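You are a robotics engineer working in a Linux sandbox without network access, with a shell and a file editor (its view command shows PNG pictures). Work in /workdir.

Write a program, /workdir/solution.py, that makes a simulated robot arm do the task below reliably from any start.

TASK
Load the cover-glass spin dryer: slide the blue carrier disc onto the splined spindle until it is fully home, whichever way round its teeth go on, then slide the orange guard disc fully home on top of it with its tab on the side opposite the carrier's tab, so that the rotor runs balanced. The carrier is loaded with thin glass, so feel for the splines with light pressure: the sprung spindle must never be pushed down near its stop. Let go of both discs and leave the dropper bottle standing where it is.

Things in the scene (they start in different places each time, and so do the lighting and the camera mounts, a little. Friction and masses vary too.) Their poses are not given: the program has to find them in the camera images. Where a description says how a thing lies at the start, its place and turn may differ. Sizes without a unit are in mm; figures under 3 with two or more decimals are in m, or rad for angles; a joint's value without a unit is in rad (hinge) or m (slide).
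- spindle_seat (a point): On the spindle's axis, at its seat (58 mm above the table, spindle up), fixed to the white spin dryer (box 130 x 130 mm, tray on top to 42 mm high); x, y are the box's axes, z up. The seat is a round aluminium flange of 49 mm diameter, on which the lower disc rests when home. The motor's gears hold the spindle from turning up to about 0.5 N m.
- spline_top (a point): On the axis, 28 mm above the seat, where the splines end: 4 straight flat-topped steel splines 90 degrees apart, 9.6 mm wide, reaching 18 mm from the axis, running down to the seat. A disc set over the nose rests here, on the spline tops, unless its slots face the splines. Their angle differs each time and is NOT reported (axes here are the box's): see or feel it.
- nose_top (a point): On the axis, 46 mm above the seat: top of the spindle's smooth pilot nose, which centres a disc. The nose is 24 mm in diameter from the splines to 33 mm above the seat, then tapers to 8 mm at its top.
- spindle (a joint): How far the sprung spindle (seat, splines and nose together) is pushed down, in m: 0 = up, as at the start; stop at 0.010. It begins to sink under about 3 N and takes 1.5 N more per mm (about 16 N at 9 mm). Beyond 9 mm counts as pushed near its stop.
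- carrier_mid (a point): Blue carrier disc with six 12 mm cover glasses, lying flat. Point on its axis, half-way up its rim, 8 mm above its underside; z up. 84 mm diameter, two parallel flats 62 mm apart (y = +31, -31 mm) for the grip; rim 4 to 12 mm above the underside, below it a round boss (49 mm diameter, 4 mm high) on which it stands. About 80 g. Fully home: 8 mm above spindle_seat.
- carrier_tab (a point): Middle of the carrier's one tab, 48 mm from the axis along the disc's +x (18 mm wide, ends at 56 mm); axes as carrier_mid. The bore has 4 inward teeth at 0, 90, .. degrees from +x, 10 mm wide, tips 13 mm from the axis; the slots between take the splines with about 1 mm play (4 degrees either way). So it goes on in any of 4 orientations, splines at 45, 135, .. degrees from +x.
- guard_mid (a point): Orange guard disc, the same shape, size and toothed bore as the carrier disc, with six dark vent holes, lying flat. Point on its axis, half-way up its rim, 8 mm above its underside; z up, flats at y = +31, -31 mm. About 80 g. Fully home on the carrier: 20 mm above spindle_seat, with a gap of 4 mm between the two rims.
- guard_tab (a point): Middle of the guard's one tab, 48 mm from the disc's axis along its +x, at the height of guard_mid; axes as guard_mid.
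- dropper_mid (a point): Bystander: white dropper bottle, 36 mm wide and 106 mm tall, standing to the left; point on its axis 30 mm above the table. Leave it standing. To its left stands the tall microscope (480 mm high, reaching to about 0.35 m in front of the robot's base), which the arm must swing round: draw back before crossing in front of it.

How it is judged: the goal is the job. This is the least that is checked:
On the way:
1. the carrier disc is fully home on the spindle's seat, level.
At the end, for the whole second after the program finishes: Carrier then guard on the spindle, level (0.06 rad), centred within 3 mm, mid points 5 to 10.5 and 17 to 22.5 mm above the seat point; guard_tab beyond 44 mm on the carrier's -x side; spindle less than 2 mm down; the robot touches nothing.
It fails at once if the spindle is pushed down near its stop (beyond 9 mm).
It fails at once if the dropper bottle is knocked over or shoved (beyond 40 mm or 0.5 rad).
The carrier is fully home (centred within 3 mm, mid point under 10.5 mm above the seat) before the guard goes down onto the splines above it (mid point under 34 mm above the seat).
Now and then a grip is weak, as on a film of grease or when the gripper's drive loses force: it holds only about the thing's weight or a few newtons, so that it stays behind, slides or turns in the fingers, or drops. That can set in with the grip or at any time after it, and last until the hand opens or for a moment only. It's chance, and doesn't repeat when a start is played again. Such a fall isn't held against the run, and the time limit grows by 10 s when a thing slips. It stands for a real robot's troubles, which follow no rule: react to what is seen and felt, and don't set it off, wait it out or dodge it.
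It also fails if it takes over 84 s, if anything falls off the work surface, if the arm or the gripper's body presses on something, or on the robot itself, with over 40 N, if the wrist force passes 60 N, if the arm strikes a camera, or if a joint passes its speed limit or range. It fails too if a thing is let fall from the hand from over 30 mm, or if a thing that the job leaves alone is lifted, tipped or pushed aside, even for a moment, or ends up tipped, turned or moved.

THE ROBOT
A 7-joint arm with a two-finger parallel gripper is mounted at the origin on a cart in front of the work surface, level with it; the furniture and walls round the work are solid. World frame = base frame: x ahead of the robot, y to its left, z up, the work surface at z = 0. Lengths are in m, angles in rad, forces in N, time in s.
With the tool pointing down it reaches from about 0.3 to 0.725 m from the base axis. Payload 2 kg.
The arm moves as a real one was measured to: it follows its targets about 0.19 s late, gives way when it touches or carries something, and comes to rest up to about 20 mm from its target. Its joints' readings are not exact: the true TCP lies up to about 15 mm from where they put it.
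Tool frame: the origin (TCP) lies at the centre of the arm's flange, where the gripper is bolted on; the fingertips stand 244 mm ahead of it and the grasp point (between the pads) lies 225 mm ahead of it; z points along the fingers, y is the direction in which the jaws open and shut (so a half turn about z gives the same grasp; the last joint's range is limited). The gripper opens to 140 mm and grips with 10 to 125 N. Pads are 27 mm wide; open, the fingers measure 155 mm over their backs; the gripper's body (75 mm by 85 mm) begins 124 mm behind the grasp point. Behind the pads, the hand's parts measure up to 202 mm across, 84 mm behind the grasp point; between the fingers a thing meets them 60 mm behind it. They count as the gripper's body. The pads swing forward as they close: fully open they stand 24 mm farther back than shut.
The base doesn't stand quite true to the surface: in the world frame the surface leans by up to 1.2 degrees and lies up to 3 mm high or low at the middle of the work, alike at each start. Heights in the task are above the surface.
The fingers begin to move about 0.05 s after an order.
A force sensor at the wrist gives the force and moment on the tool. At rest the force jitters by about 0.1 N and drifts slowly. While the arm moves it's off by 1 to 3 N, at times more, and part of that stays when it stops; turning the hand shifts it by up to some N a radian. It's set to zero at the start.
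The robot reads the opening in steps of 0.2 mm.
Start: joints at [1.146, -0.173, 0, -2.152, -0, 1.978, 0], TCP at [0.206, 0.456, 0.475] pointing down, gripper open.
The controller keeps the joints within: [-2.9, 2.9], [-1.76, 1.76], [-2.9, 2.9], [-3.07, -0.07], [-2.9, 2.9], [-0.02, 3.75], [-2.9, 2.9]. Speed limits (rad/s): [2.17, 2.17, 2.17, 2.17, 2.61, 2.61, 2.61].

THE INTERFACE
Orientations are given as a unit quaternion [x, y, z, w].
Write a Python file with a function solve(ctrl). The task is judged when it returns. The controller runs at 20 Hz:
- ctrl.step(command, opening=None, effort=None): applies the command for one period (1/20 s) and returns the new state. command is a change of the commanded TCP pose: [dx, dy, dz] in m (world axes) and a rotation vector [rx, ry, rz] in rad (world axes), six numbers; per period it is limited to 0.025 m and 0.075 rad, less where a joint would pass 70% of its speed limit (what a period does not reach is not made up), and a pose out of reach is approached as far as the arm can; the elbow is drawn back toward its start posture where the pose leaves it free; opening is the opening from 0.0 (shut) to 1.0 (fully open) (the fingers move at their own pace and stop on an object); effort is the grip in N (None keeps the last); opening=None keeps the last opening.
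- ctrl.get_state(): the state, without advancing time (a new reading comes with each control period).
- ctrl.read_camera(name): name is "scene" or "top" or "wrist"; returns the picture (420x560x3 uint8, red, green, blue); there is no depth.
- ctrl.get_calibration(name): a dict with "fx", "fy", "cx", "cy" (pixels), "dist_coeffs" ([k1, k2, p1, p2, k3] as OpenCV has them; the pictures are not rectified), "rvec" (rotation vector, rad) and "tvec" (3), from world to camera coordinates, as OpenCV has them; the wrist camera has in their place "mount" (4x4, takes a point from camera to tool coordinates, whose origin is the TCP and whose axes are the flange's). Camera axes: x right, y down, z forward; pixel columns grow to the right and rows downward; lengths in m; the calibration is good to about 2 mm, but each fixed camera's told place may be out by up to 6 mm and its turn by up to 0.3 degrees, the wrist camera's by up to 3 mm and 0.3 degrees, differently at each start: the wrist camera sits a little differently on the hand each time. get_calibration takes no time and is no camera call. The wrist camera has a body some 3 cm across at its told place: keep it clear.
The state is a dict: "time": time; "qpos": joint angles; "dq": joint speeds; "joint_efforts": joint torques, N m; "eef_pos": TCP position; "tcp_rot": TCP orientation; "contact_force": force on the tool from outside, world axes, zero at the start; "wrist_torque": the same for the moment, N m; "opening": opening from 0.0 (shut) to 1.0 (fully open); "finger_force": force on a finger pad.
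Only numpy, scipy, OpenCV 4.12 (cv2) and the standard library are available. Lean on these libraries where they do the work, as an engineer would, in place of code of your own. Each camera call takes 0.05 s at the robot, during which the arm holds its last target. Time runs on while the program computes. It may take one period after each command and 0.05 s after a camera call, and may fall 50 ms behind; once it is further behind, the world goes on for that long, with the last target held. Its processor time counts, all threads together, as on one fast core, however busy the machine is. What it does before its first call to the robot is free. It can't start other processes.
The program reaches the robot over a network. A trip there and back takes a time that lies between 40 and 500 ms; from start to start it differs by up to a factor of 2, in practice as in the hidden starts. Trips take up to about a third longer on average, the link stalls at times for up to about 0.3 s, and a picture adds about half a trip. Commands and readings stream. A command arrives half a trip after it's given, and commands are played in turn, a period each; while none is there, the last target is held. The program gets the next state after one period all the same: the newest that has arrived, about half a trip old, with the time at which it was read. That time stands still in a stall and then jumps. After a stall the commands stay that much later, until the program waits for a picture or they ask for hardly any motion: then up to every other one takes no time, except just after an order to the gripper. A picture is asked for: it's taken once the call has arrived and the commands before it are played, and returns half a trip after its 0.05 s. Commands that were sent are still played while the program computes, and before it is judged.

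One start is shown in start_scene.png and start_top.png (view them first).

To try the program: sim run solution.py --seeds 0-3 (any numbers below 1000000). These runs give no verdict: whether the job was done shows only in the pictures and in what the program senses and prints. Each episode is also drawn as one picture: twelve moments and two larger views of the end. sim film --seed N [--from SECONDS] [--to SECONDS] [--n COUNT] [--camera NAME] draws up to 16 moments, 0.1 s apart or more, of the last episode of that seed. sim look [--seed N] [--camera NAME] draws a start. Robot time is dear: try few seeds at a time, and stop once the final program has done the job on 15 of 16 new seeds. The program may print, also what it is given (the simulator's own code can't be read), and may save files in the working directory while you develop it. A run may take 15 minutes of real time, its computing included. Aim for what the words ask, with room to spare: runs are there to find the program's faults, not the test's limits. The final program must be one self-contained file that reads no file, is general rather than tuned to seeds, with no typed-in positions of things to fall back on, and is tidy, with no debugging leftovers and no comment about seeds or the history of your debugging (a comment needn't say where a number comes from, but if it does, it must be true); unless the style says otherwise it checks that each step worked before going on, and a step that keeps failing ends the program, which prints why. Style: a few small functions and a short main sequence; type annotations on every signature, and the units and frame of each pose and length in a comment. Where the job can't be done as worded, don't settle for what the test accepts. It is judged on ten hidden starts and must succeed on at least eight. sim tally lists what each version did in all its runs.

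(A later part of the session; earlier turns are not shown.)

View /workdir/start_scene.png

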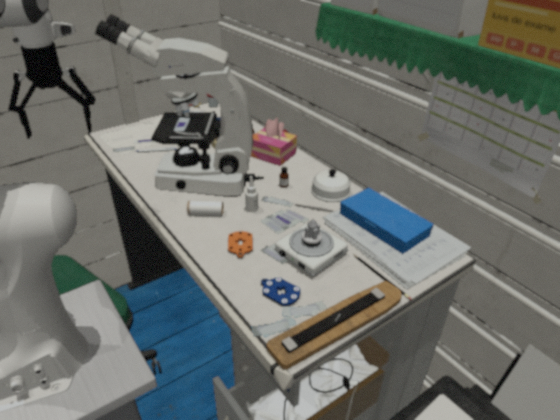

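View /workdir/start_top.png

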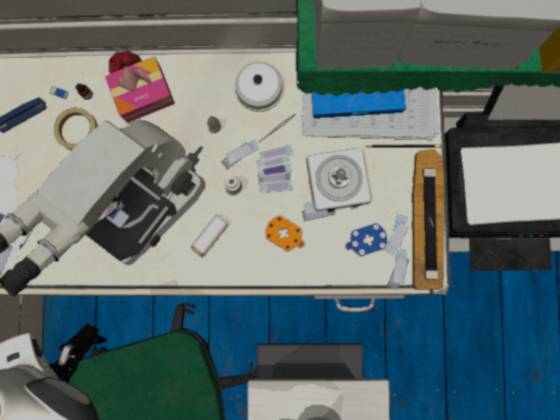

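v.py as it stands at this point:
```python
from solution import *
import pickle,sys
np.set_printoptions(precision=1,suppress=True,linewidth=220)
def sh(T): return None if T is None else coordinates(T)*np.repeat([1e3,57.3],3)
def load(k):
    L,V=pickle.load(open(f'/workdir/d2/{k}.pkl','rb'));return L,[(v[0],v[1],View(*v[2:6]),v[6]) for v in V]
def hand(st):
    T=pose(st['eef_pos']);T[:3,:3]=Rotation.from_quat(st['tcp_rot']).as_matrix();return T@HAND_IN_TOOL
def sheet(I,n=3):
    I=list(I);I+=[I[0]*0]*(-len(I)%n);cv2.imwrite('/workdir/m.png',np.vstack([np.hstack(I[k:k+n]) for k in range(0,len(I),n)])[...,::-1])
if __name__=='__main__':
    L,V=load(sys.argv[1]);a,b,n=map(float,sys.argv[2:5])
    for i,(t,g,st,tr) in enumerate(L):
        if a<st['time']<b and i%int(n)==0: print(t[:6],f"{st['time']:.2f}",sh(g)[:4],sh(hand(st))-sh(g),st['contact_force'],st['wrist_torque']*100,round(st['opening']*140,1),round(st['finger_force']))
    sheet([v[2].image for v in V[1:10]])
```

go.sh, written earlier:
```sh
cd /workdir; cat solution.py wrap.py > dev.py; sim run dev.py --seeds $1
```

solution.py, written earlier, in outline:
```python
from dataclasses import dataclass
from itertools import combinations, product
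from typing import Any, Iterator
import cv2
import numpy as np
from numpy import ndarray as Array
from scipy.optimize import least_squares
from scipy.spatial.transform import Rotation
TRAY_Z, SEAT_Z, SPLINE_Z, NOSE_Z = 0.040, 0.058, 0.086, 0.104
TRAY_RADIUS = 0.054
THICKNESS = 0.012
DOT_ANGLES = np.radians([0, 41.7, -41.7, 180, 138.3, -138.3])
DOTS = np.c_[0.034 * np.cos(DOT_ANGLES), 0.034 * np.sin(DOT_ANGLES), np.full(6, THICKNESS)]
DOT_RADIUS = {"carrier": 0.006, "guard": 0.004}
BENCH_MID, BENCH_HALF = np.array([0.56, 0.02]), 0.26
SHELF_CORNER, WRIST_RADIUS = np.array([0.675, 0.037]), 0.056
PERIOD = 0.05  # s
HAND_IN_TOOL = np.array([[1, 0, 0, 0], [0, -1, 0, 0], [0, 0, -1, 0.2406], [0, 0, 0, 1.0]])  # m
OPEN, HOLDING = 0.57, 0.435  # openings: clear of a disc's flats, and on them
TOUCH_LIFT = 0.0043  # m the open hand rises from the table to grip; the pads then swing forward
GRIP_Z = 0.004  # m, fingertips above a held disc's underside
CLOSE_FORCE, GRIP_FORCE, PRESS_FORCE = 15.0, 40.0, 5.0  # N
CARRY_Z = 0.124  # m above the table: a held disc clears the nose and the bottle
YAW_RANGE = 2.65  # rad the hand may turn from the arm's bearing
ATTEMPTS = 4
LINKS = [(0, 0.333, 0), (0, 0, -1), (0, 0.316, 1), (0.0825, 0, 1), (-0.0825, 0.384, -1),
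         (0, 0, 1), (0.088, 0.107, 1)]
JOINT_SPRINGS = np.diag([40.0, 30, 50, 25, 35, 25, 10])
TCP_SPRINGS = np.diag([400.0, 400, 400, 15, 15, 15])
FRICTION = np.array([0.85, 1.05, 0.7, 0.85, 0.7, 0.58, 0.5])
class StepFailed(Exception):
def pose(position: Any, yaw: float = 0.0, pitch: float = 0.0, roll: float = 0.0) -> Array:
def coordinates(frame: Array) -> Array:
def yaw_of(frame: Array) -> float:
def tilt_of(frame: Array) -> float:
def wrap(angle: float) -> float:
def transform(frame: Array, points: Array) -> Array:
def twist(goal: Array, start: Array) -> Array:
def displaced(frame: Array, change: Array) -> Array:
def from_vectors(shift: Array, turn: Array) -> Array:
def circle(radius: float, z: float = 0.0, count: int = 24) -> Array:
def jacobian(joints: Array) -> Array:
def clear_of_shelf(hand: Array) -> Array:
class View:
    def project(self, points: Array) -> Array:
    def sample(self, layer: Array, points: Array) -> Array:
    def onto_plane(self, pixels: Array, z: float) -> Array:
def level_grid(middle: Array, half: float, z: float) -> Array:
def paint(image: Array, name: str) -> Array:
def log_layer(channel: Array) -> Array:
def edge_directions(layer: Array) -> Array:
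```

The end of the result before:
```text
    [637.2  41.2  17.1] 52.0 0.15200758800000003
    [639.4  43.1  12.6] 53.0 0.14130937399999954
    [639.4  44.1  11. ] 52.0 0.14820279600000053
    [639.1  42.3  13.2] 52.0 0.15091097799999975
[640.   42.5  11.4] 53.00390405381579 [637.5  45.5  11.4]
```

```bash
cd /workdir; sh go.sh 0-2
```

```text
seed 0: ran (52.77 s, 0.48 s of it while the program computed)
  peaks (forces smoothed over 0.04 s; joint_speed as a share of its limit): {'wrist_N': 8.13, 'joint_speed': 0.54}
  printed:
    id 841851
    5.2 find_dryer [640.   42.3  11.1] 
    5.2 survey [640.   42.3  11.1] 52.0 
    7.6 inspect [ 476.6   98.5    6.  -162.9   -0.5    0.2] 
    7.6 plan_turns 180.0 -83.0 
    13.6 pick  [476.4  98.7  11.3  17.   -0.    0. ]
    15.5 seen_grip [ -1.6   0.8  -3.4 179.9   0.1  -0.2] 
    18.5 seen_grip [ -1.5   0.9  -3.3 179.9   0.3  -0.1] 
    18.5 find_dryer [637.7  45.5  11.1] 
    24.5 press_home  dz -2.5 hand [637.1  47.7  69.8  97.2   1.2  -1.9] maxF 4.4 n 77
    26.7 recover [636.9  45.4  65.9 -82.9  -1.    0.7] 
    30.0 inspect [554.5 -91.2   5.9 -19.5   0.5   0.6] 
    30.0 plan_turns 0.0 97.1 
    37.7 pick  [555.  -90.9  10.8 -19.4  -0.1   0.1]
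    39.5 seen_grip [-0.7  0.7 -4.5  0.1  0.1  0.4] 
    44.0 seen_grip [-0.5  0.8 -4.7  0.1  0.1  0.2] 
    44.0 find_dryer [637.7  42.6  11.1] 
    49.3 press_home  dz -1.7 hand [636.8  45.9  84.2  97.    0.5  -2.7] maxF 2.8 n 59
    51.4 recover [636.9  45.1  78.7  97.4   1.7  -0.8] 
    Both discs are home, with their tabs opposite.
seed 1: ran (51.49 s, 0.42 s of it while the program computed)
  peaks (forces smoothed over 0.04 s; joint_speed as a share of its limit): {'wrist_N': 9.5, 'joint_speed': 0.56}
  printed:
    id 787204
    5.6 find_dryer [608.2  95.7  11.7] 
    5.6 survey [608.2  95.7  11.7] 45.0 
    8.7 inspect [ 425.4 -109.5    2.7   53.5    0.8   -1.4] 
    8.7 plan_turns 0.0 90.0 
    15.7 pick  [ 425.9 -108.5    8.5   53.7   -0.1   -0. ]
    17.6 seen_grip [ 4.9 -2.2 -4.2 -0.3  0.2 -0.9] 
    20.4 seen_grip [ 5.  -2.  -4.2 -0.3 -0.2 -0.3] 
    20.4 find_dryer [608.6  98.9  11.7] 
    26.0 press_home  dz -1.8 hand [605.9  96.5  72.1  90.4   0.2   0.2] maxF 3.3 n 67
    28.3 recover [608.  101.3  65.4  90.    0.9  -0.7] 
    30.9 inspect [418.8 164.3   7.2  67.5   0.8   0.3] 
    30.9 plan_turns 0.0 270.1 
    36.6 pick  [418.6 164.5  12.4  67.5   0.   -0. ]
    38.4 seen_grip [ 2.4 -2.1 -4.6 -0.4 -0.1 -0.6] 
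    43.5 seen_grip [ 2.4 -2.3 -4.5 -0.3  0.1 -0.5] 
    43.5 find_dryer [604.4  96.8  11.7] 
    48.0 press_home  dz -1.8 hand [606.3  99.5  84.4 -89.6  -0.1   0.5] maxF 2.9 n 52
    50.1 recover [604.   96.3  78.8 -89.8   1.6   1.4] 
    Both discs are home, with their tabs opposite.
seed 2: ran (66.07 s, 0.78 s of it while the program computed)
  peaks (forces smoothed over 0.04 s; joint_speed as a share of its limit): {'wrist_N': 8.38, 'joint_speed': 0.52}
  printed:
    id 904784
    5.3 find_dryer [614.7 141.5  12.5] 
    5.3 survey [614.7 141.5  12.5] 36.0 
    7.2 inspect [ 556.4  -49.3    2.7 -173.4   -0.3   -0.6] 
    7.2 plan_turns 180.0 -99.0 
    13.2 pick  [556.3 -48.6  10.4   6.6   0.    0.1]
    15.2 seen_grip [ -1.3   0.7  -4.5 179.1  -0.1  -0.1] 
    carrier: the carrier is not seen in the hand
    26.9 recover [ 555.9  -51.4    3.2 -171.6   -0.7    0.1] 
    27.5 inspect [ 556.3  -50.2    3.4 -171.4   -0.5   -0.2] 
    27.5 plan_turns 180.0 -99.0 
    33.3 pick  [555.6 -50.1  10.3   8.5   0.1   0. ]
    35.0 seen_grip [ -0.1   0.7  -4.4 180.    0.5  -0.7] 
    37.8 seen_grip [ -0.1   0.7  -4.4 180.    0.2   0.2] 
    37.8 find_dryer [613.2 142.6  12.5] 
    43.8 press_home  dz -2.3 hand [612.8 143.9  72.7  81.1   0.3   0.3] maxF 3.1 n 74
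    46.5 recover [612.4 143.1  67.7 -98.8  -1.2   0.7] 
    48.5 inspect [449.2 125.8   6.3   7.5   0.2   1. ] 
    48.5 plan_turns 0.0 81.2 
    54.1 pick  [449.7 126.   12.4   7.6  -0.1  -0. ]
    55.8 seen_grip [-1.5  0.7 -5.8 -0.2  0.1  0.6] 
    58.4 seen_grip [-1.4  0.7 -6.  -0.2 -0.2  0.4] 
    58.4 find_dryer [612.5 143.   12.5] 
    62.5 press_home  dz -3.3 hand [612.7 145.   85.2  81.5   0.1  -0.4] maxF 2.7 n 56
    64.7 recover [612.2 143.7  77.7  81.2   0.6  -0.4] 
    Both discs are home, with their tabs opposite.
seed 0 drawn, picture: /workdir/pics/film_31_0.png
seed 1 drawn, picture: /workdir/pics/film_31_1.png
seed 2 drawn, picture: /workdir/pics/film_31_2.png
3 run
```

```bash
cd /workdir; python3 v.py 904784 42.2 44.5 2; python3 v.py 904784 10.5 13.3 2;  python3 v.py 904784 60.5 63 2
```

View /workdir/m.png

View /workdir/pics/film_31_1.png

```text
press_ 42.24 [613.9 142.6  88.9  81. ] [-1.   0.7  8.4 -0.1 -0.   0.1] [-0.6  0.6 -0.3] [22.2 14.5  0.4] 59.7 41
press_ 42.34 [613.9 142.6  87.3  81. ] [-1.1  1.   7.4 -0.   0.   0.1] [-0.7  0.7 -0.2] [19.3 11.5  0.2] 59.7 41
press_ 42.44 [613.9 142.6  85.6  81. ] [-1.   1.   7.  -0.   0.1  0.1] [-0.3  0.8 -0.2] [24.6 16.3  0.3] 59.7 41
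press_ 42.54 [613.9 142.6  83.9  81. ] [-1.   1.   7.   0.   0.1  0.1] [-0.6  0.9 -0.1] [30.2 19.6  0.4] 59.7 41
press_ 42.64 [613.9 142.6  82.3  81. ] [-1.1  1.   7.2  0.2  0.1  0.1] [-0.4  0.7 -0. ] [31.7 21.2 -0.2] 59.7 41
press_ 42.74 [613.9 142.6  80.7  81. ] [-1.2  1.   7.4  0.2  0.1  0.1] [-0.8  1.2 -0.3] [32.8 21.1  0.4] 59.7 41
press_ 42.84 [613.9 142.6  79.   81. ] [-1.3  0.9  7.5  0.2  0.1  0.1] [-1.   1.3  0. ] [42.7 27.1  0.1] 59.7 41
press_ 42.94 [613.9 142.6  77.4  81. ] [-1.4  0.8  7.5  0.2  0.1  0.1] [-0.8  1.1 -0.3] [44.8 24.9 -0.5] 59.7 41
press_ 43.04 [613.9 142.6  75.7  81. ] [-1.4  0.9  7.6  0.2  0.1  0.1] [-1.1  1.1 -0.1] [41.  23.3 -0.8] 59.7 41
press_ 43.14 [613.9 142.6  74.1  81. ] [-1.3  1.   7.6  0.2  0.1  0.1] [-0.7  1.1 -0.3] [36.  21.5  0.2] 59.7 41
press_ 43.24 [613.9 142.6  72.4  81. ] [-1.4  1.1  7.6  0.2  0.   0.1] [-0.7  0.9 -0.5] [30.8 20.2  0. ] 59.7 41
press_ 43.34 [613.9 142.6  70.6  81. ] [-1.3  1.1  7.6  0.1 -0.   0.1] [-0.7  1.1 -0.6] [31.1 20.9 -0.5] 59.7 41
press_ 43.43 [613.9 142.6  68.8  81. ] [-1.3  1.1  7.9  0.  -0.   0.2] [-0.3  1.4 -0.3] [35.6 20.8  0.6] 59.7 41
press_ 43.53 [613.9 142.7  67.2  81. ] [-1.3  1.1  7.8  0.  -0.   0.1] [-0.6  1.2  0.1] [38.6 21.   0.7] 59.7 41
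press_ 43.64 [613.9 142.7  65.6  81. ] [-1.3  1.2  7.6  0.1 -0.   0.1] [-0.5  1.2 -0.2] [33.  19.7  0.4] 59.7 41
press_ 43.74 [613.9 142.7  64.4  81. ] [-1.2  1.2  8.3  0.1  0.   0.1] [-1.7  1.   3.1] [21.3 52.   0.4] 59.7 41
press_ 43.80 [613.9 142.7  64.   81. ] [-1.1  1.2  8.7  0.1  0.   0.1] [-1.7  1.1  3. ] [19.7 55.2 -0.3] 59.7 41
place 43.80 [612.8 143.9  72.7  81.1] [ 0.   0.   0.  -0.   0.   0.1] [-1.7  1.1  3. ] [19.7 55.2 -0.3] 59.7 41
place 44.04 [612.8 143.9  72.7  81.1] [-0.   0.  -0.3  0.   0.   0.1] [-1.9  0.9  3.2] [25.1 52.9 -0.1] 59.7 41
place 44.14 [612.8 143.9  72.7  81.1] [-0.  -0.  -0.3 -0.   0.   0.1] [-1.6  1.   3.4] [23.7 54.9  0.5] 59.7 41
place 44.24 [612.8 143.9  72.7  81.1] [ 0.2  0.3  0.4  0.  -0.   0. ] [-1.   1.  -0.5] [23.9 24.4  0.9] 59.7 41
place 44.34 [612.8 143.9  72.7  81.1] [ 0.3  0.6  0.9  0.  -0.  -0. ] [ 0.1  0.2 -1. ] [ 2.1 -1.3  0.2] 59.7 41
place 44.43 [612.8 143.9  72.7  81.1] [ 0.4  0.5  0.9  0.  -0.  -0. ] [-0.2  0.1  0.1] [-2.3 -0.3 -0.1] 73.9 0
pick 10.55 [556.4 -49.3  11.7   6.6] [ 0.1 -0.3 10.  -0.2  0.  -0.1] [-0.5 -0.6 -0.1] [ 0.3  6.9 -0.9] 79.8 0
pick 10.66 [556.4 -49.3   9.7   6.6] [-0.1 -0.1 10.1 -0.1 -0.  -0. ] [-0.1 -0.3 -0.2] [-0.5  7.6 -0.7] 79.8 0
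pick 10.76 [556.4 -49.3   7.7   6.6] [-0.2  0.   9.9 -0.1 -0.  -0. ] [-0.3 -0.4 -0.2] [-0.8  8.  -0.9] 79.8 0
pick 10.86 [556.4 -49.3   5.7   6.6] [-0.3  0.2  9.6 -0.1 -0.  -0. ] [-0.7 -0.7  0.3] [-0.6  8.4 -0.7] 79.8 0
pick 10.96 [556.4 -49.3   3.7   6.6] [-0.3  0.3  9.4 -0.  -0.  -0. ] [-0.2 -1.   0. ] [-1.   7.9 -0.7] 79.8 0
pick 11.06 [556.4 -49.3   1.7   6.6] [-0.2  0.4  9.4 -0.  -0.   0. ] [-0.4 -0.7  0. ] [-0.8  7.1 -0.6] 79.8 0
pick 11.15 [556.4 -49.3  -0.3   6.6] [-0.2  0.4  9.6 -0.  -0.   0. ] [-0.5 -0.4 -0.1] [-1.3  7.6 -0.2] 79.8 0
pick 11.26 [556.4 -49.3  -2.3   6.6] [-0.   0.3  9.5 -0.  -0.   0. ] [-0.4 -0.5  0.3] [-1.5  7.1  0. ] 79.8 0
pick 11.36 [556.4 -49.3  -4.3   6.6] [ 0.2  0.2 10.5 -0.1 -0.   0. ] [-0.3 -0.9  2. ] [-4.5 14.3 -1.4] 79.8 0
pick 11.46 [556.4 -49.3  10.5   6.6] [ 0.2  0.2 -4.3 -0.1 -0.1  0. ] [-2.5 -0.4  5.1] [-9.1 63.9 -7.2] 79.8 2
pick 11.56 [556.4 -49.3  10.5   6.6] [ 0.2  0.2 -4.3 -0.1 -0.1  0. ] [-2.5 -0.4  5.7] [-12.5  65.8  -7. ] 79.8 3
pick 11.65 [556.4 -49.3  10.5   6.6] [ 0.2  0.2 -4.4 -0.1 -0.1  0.1] [-3.2 -0.5  7.1] [-14.   80.6  -7.6] 79.8 3
pick 11.76 [556.4 -49.3  10.5   6.6] [ 0.8  0.1 -3.3 -0.1 -0.2  0. ] [-0.2 -0.4  0.3] [-1.8  7.1 -1.1] 79.8 0
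pick 11.86 [556.4 -49.3  10.5   6.6] [ 1.8  0.1 -1.6 -0.1 -0.3  0. ] [-0.3 -0.6  0.2] [-0.9  8.1 -0.9] 79.8 0
pick 11.96 [556.4 -49.3  10.5   6.6] [ 2.4  0.1 -0.3 -0.1 -0.4 -0. ] [-0.4 -0.4  0.5] [-0.5  8.3  0.4] 79.8 0
pick 12.06 [556.4 -49.3  10.5   6.6] [ 2.6  0.1  0.1 -0.1 -0.5 -0. ] [-0.4 -0.7  0. ] [-1.3  8.4 -0.4] 79.8 0
pick 12.16 [556.4 -49.3  10.5   6.6] [ 2.5  0.1  0.1 -0.1 -0.5 -0. ] [-0.4 -0.6 -0. ] [-1.5 10.1 -1.2] 79.8 0
pick 12.26 [556.4 -49.3  10.5   6.6] [ 2.2  0.1  0.1 -0.1 -0.4  0. ] [-0.3 -0.8  0.1] [-1.3  9.2  0.1] 79.8 0
pick 12.36 [556.4 -49.3  10.5   6.6] [ 1.8  0.1 -0.  -0.  -0.4 -0. ] [-0.2 -0.4  0.1] [-1.   9.7  0. ] 79.8 0
pick 12.45 [556.4 -49.3  10.5   6.6] [ 1.5  0.1 -0.1 -0.  -0.3 -0. ] [-0.2 -0.6  0. ] [-1.   8.8 -0.9] 79.8 0
pick 12.55 [556.4 -49.3  10.5   6.6] [ 1.1  0.  -0.2  0.  -0.2 -0. ] [-0.3 -0.9 -0.1] [-0.6  8.3  0.1] 79.8 0
pick 12.66 [556.4 -49.3  10.5   6.6] [ 0.7  0.1 -0.3  0.  -0.2 -0. ] [-0.3 -0.8  0.1] [-0.7  7.5 -1.2] 79.8 0
pick 12.76 [556.4 -49.3  10.5   6.6] [ 0.4  0.2 -0.4  0.  -0.1  0. ] [-0.4 -0.9  0.2] [-1.2  7.9 -0.4] 79.8 0
pick 12.86 [556.4 -49.3  10.5   6.6] [ 0.2  0.5 -0.5  0.1 -0.1  0. ] [-0.4 -0.8 -0.1] [-1.6  6.6 -0.7] 71.8 0
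pick 12.96 [556.4 -49.3  10.5   6.6] [ 0.4  0.8  0.   0.1 -0.1  0. ] [ 0.1 -0.7 -0.3] [ 1.8  3.9 -1.1] 61.3 15
pick 13.06 [556.4 -49.3  10.5   6.6] [ 0.1  0.9 -0.   0.1 -0.   0. ] [-0.2 -0.7 -1. ] [-0.8  6.3 -0.3] 61.3 15
pick 13.15 [556.4 -49.3  10.5   6.6] [-0.1  0.8 -0.1  0.1 -0.   0.1] [-0.3 -0.7 -0.7] [ 0.   6.9 -0.4] 61.3 15
place 13.26 [556.4 -49.3  12.1   6.6] [-0.2  0.6 -1.7  0.1 -0.   0.1] [-0.5 -0.5 -0.6] [-1.1  5.9 -0.7] 61.3 15
press_ 60.54 [613.4 144.4 112.9  81.4] [-0.6  0.1  5.7  0.1 -0.1  0.1] [-0.1 -0.1 -0.8] [-3.6 -1.9 -0.4] 59.7 41
press_ 60.64 [613.4 144.4 110.9  81.4] [-0.6  0.1  5.7  0.1 -0.1  0.1] [ 0.3  0.  -0.7] [-4.2 -1.  -0.1] 59.7 41
press_ 60.74 [613.4 144.4 109.   81.4] [-0.5  0.   5.8  0.1 -0.1  0. ] [ 0.1  0.1 -1. ] [-4.2 -1.3  0.3] 59.7 41
press_ 60.83 [613.4 144.4 107.   81.4] [-0.4  0.   6.   0.1 -0.1  0. ] [-0.   0.1 -0.5] [-4.2 -1.6  0.2] 59.7 41
press_ 60.94 [613.4 144.4 105.1  81.4] [-0.4 -0.   5.8  0.1 -0.1  0. ] [-0.   0.1 -0.7] [-4.  -1.7  0.3] 59.7 41
press_ 61.04 [613.4 144.4 103.1  81.4] [-0.4  0.   5.8  0.1 -0.1  0. ] [-0.3 -0.2 -1.1] [-3.6 -1.4  0.2] 59.7 41
press_ 61.14 [613.4 144.4 101.1  81.4] [-0.4 -0.   5.8  0.1 -0.1  0. ] [ 0.1 -0.2 -0.9] [-2.9 -1.5 -1.1] 59.7 41
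press_ 61.24 [613.4 144.4  99.2  81.4] [-0.3 -0.   5.8  0.1 -0.1  0. ] [ 0.3  0.2 -0.7] [-0.8 -2.4 -0.2] 59.7 41
press_ 61.34 [613.4 144.4  97.2  81.4] [-0.3  0.   5.9  0.1 -0.1  0. ] [ 0.4  0.4 -0.7] [ 1.4 -2.2  0.2] 59.7 41
press_ 61.44 [613.4 144.4  95.3  81.4] [-0.3  0.1  5.9  0.1 -0.1  0. ] [ 0.  -0.1  0.8] [0.4 5.5 0.1] 59.7 41
press_ 61.54 [613.4 144.4  93.7  81.4] [-0.4  0.3  6.2  0.1 -0.1  0. ] [-0.3  0.1 -0.3] [ 5.7  5.8 -0.1] 59.7 41
press_ 61.64 [613.4 144.4  91.8  81.4] [-0.7  0.4  6.1  0.1 -0.1  0. ] [ 0.1 -0.1 -0.8] [ 3.3  3.8 -0.1] 59.7 41
press_ 61.73 [613.4 144.4  89.8  81.4] [-0.8  0.4  6.2  0.1 -0.1  0. ] [-0.2  0.2 -0.8] [ 6.9  4.8 -0.4] 59.7 41
press_ 61.84 [613.4 144.4  87.9  81.4] [-0.8  0.4  6.   0.1 -0.1  0. ] [-0.3  0.8 -0.6] [15.9  7.6 -0.4] 59.7 41
press_ 61.93 [613.4 144.4  86.   81.4] [-0.8  0.5  6.1  0.1 -0.1  0. ] [-0.4  0.7 -0.7] [15.4  7.5  0.1] 59.7 41
press_ 62.04 [613.4 144.4  84.1  81.4] [-0.9  0.5  6.   0.1 -0.1  0. ] [ 0.1  0.8 -0.8] [16.9  7.7  0.5] 59.7 41
press_ 62.14 [613.4 144.4  82.1  81.4] [-0.9  0.6  6.   0.1 -0.1  0. ] [ 0.1  0.9 -0.6] [17.6  7.5  0.8] 59.7 41
press_ 62.24 [613.4 144.4  80.3  81.4] [-0.8  0.6  6.1  0.1 -0.1  0. ] [ 0.1  1.1 -0.7] [19.9  7.1  0.9] 59.7 41
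press_ 62.33 [613.4 144.4  78.8  81.4] [-0.7  0.7  6.8  0.1 -0.1  0. ] [-0.9  0.7  1.9] [ 3.  30.1  0.1] 59.7 41
press_ 62.44 [613.4 144.4  77.9  81.4] [-0.7  0.7  7.5  0.1 -0.1  0. ] [-1.   0.5  2.4] [ 3.7 34.9 -0.1] 59.7 41
press_ 62.53 [613.4 144.4  77.2  81.4] [-0.7  0.7  8.   0.1 -0.1 -0. ] [-0.9  0.6  2.7] [ 4.6 35.1 -0.2] 59.7 41
place 62.64 [612.7 145.   85.2  81.5] [ 0.   0.  -0.3 -0.  -0.1 -0.1] [-1.3  0.6  3. ] [ 4.7 37.4 -0.9] 59.7 41
place 62.74 [612.7 145.   85.2  81.5] [ 0.1  0.1 -0.4  0.  -0.1 -0.1] [-1.5 -0.1  2.8] [-11.9  41.2  -1.3] 59.7 41
place 62.84 [612.7 145.   85.2  81.5] [ 0.9  0.7  0.5  0.  -0.2 -0.2] [-1.6 -0.4  2.1] [-24.2  57.8  -1.1] 59.7 41
place 62.93 [612.7 145.   85.2  81.5] [ 0.9  0.8  0.6  0.1 -0.2 -0.2] [-1.3 -0.4  1.3] [-23.3  42.3   0.1] 59.7 41
```

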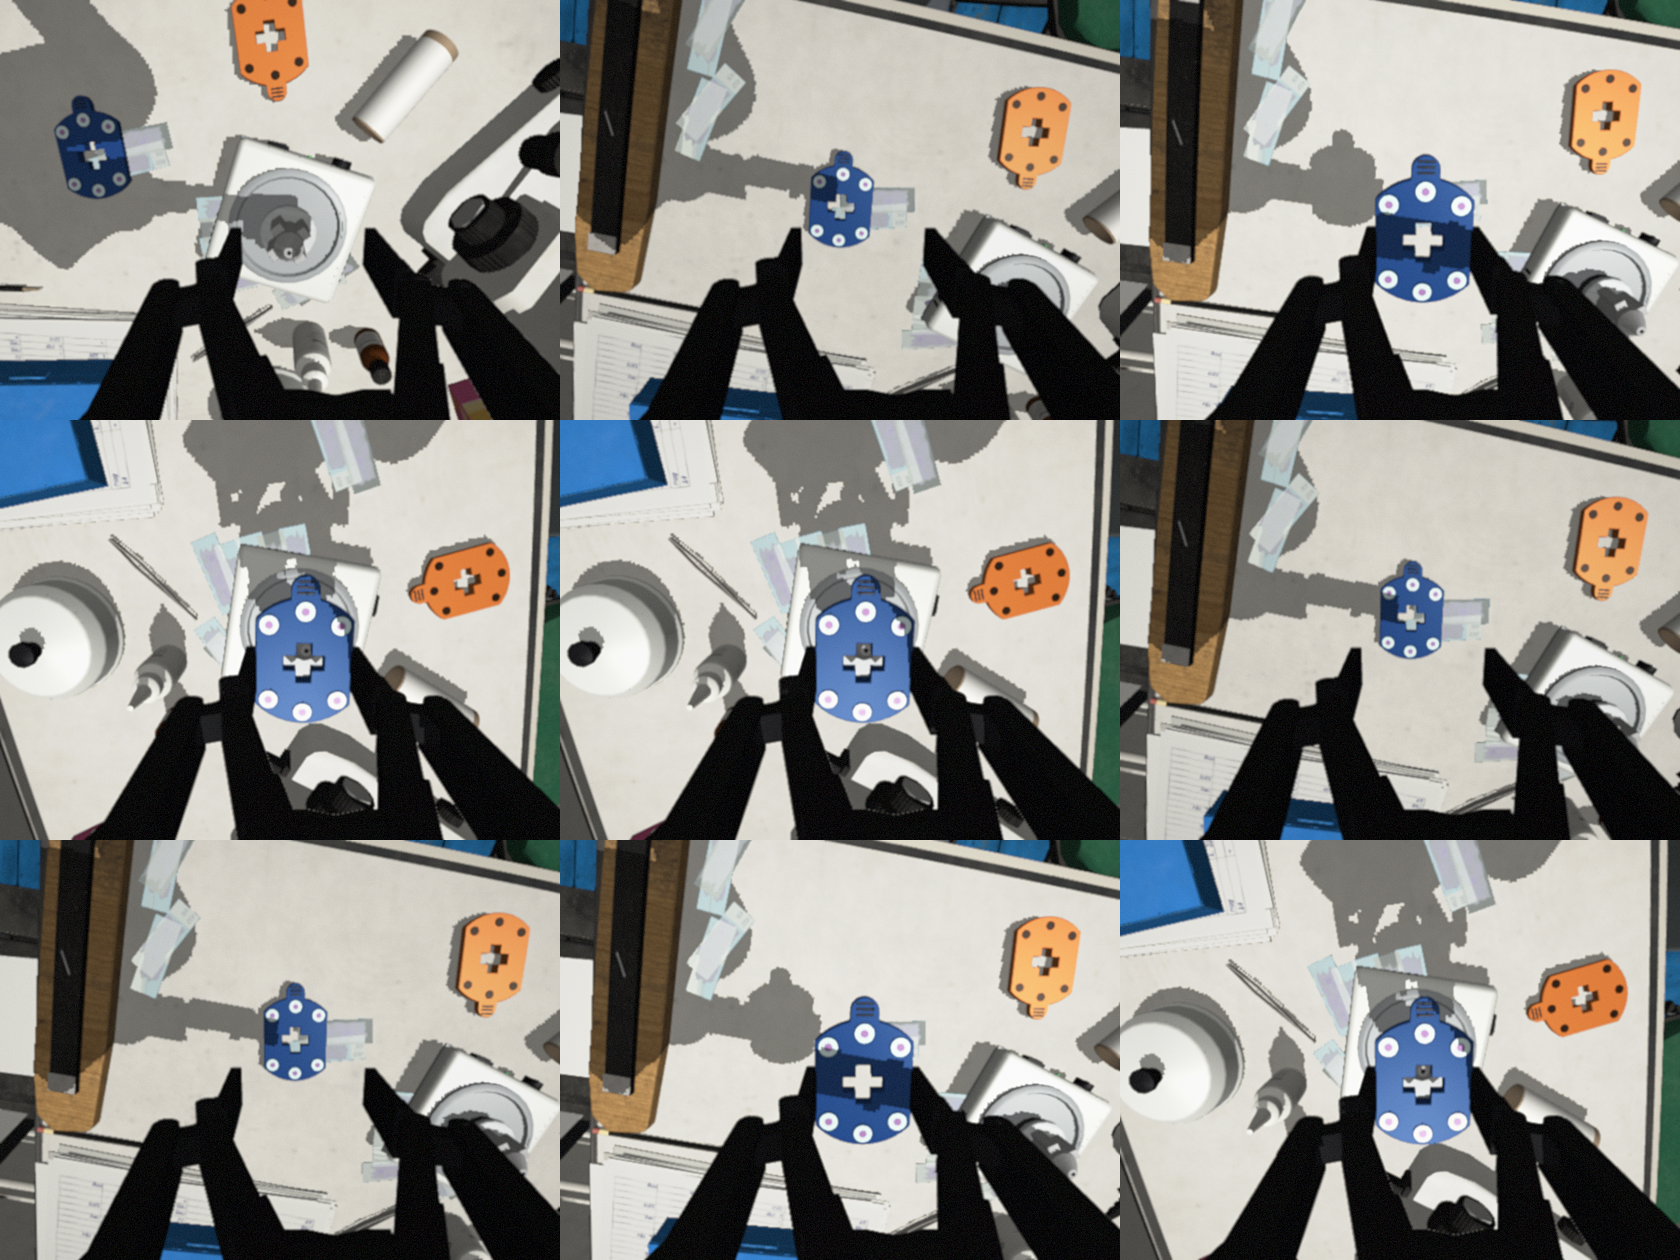

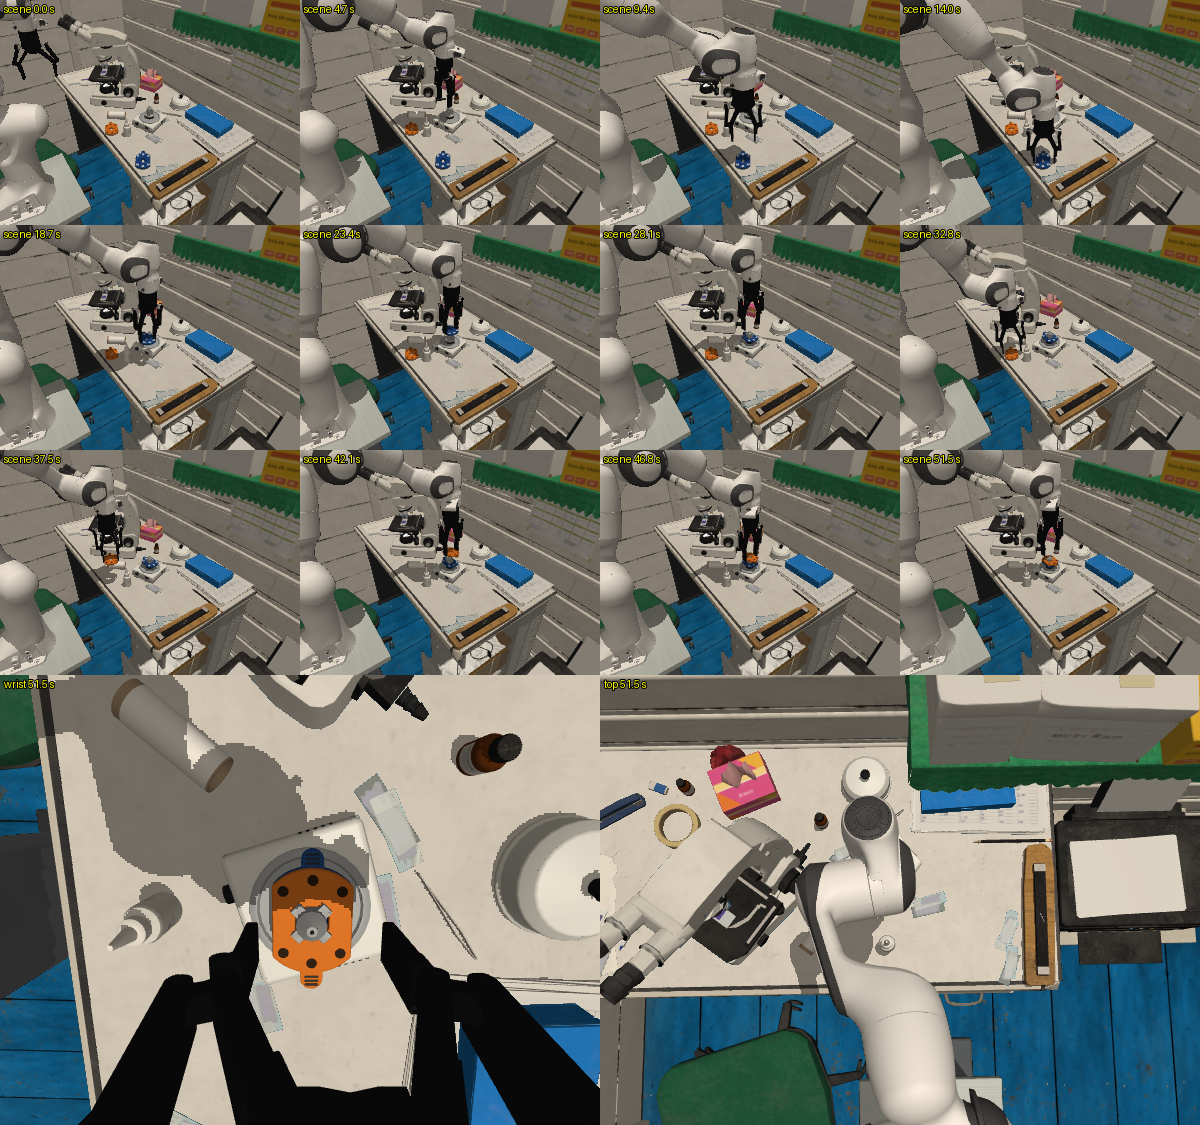

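```bash
cd /workdir; cat > t5.py <<'E'
from v import *
import solution,glob
L,V=load(904784);v=V[4][2]
m=paint(v.image,'carrier');px=dot_candidates(v,'carrier',m);print(px)
im=v.image.copy();im[m>0]=[0,255,0]
for p in px: cv2.circle(im,tuple(np.int32(p)),2,(255,0,0),-1)
sheet([cv2.resize(i[140:320,210:390],None,fx=4,fy=4) for i in (v.image,im)],2)
f0=solution.fit_circles
def f(*a):
    r=f0(*a);print('   ',sh(a[2]),sh(r[0]),round(r[1],2));return r
solution.fit_circles=f
print(find_disc(v,'carrier'))
S=[]
def f(*a):
    r=f0(*a);S.append(round(r[1],2));return r
solution.fit_circles=f
for k in glob.glob('d2/*.pkl'):
    for t,tt,v,h in load(k[3:-4])[1][1:]:
        for n in('carrier','guard'):
            S.clear();d=find_disc(v,n)
            if S: print(k,t,n,S,d is not None)
E
python3 t5.py
```

View /workdir/m.png

```text
[[305.3 191.5]
 [268.5 204.5]
 [340.8 205.7]
 [267.7 278.9]
 [336.4 280. ]
 [301.7 291.9]
 [556.5 380.2]]
    [615.1 141.  131.1 -98.9  -0.2  -0.3] [615.1 141.1 131.6 -98.9   0.   -0.4] 0.38
    [ 614.6  146.4  134.2 -102.9   40.1  -10.5] [ 614.8  146.   133.6 -102.5   34.6   -8. ] 0.57
    [615.1 141.  131.1 -98.9  -0.2  -0.3] [615.1 141.1 131.6 -98.9   0.   -0.4] 0.38
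    [ 614.6  146.4  134.2 -102.9   40.1  -10.5] [ 614.8  146.   133.6 -102.5   34.6   -8. ] 0.57
    [615.1 141.  131.1 -98.9  -0.2  -0.3] [615.1 141.1 131.6 -98.9   0.   -0.4] 0.38
    [ 614.6  146.4  134.2 -102.9   40.1  -10.5] [ 614.8  146.   133.6 -102.5   34.6   -8. ] 0.57
None
d2/904784.pkl survey carrier [0.99, 0.74] True
d2/904784.pkl survey guard [0.77, 0.67] True
d2/904784.pkl inspect carrier [1.0, 1.0] True
d2/904784.pkl inspect guard [1.0, 0.77] True
d2/904784.pkl place carrier [0.91, 0.96] True
d2/904784.pkl place guard [1.0, 0.76] True
d2/904784.pkl place carrier [0.38, 0.57, 0.38, 0.57, 0.38, 0.57] False
d2/904784.pkl place guard [1.0, 0.83] True
d2/904784.pkl recover carrier [0.5, 0.55, 0.5, 0.55, 0.5, 0.55] False
d2/904784.pkl recover guard [0.93, 0.85] True
d2/904784.pkl recover carrier [1.0, 1.0] True
d2/904784.pkl recover guard [1.0, 0.76] True
d2/904784.pkl inspect carrier [1.0, 1.0] True
d2/904784.pkl inspect guard [1.0, 0.77] True
d2/904784.pkl place carrier [0.94, 0.93] True
d2/904784.pkl place guard [1.0, 0.76] True
d2/904784.pkl place carrier [0.76, 0.88] True
d2/904784.pkl place guard [1.0, 0.84] True
d2/904784.pkl recover carrier [1.0, 1.0] True
d2/904784.pkl recover guard [1.0, 0.84] True
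d2/904784.pkl inspect guard [1.0, 1.0] True
d2/904784.pkl place guard [1.0, 1.0] True
d2/904784.pkl place guard [0.99, 0.99] True
d2/904784.pkl recover guard [1.0, 1.0] True
d2/787204.pkl survey guard [0.78, 0.63] True
d2/787204.pkl inspect carrier [1.0, 1.0] True
d2/787204.pkl place carrier [1.0, 0.73] True
d2/787204.pkl place carrier [0.8, 0.77] True
d2/787204.pkl recover carrier [1.0, 1.0] True
d2/787204.pkl inspect carrier [0.74, 0.59] True
d2/787204.pkl inspect guard [1.0, 1.0] True
d2/787204.pkl place guard [1.0, 0.91] True
d2/787204.pkl place guard [1.0, 0.86] True
d2/787204.pkl recover guard [1.0, 0.78] True
d2/841851.pkl survey guard [1.0, 0.78] True
d2/841851.pkl inspect carrier [0.99, 1.0] True
d2/841851.pkl inspect guard [0.72, 0.84] True
d2/841851.pkl place carrier [0.86, 0.95] True
d2/841851.pkl place guard [1.0, 0.86] True
d2/841851.pkl place carrier [0.85, 0.9] True
d2/841851.pkl place guard [1.0, 0.78] True
d2/841851.pkl recover carrier [1.0, 1.0] True
d2/841851.pkl recover guard [0.99, 0.86] True
d2/841851.pkl inspect guard [1.0, 0.88] True
d2/841851.pkl place guard [1.0, 0.87] True
d2/841851.pkl place guard [1.0, 1.0] True
d2/841851.pkl recover guard [0.98, 0.81] True
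```

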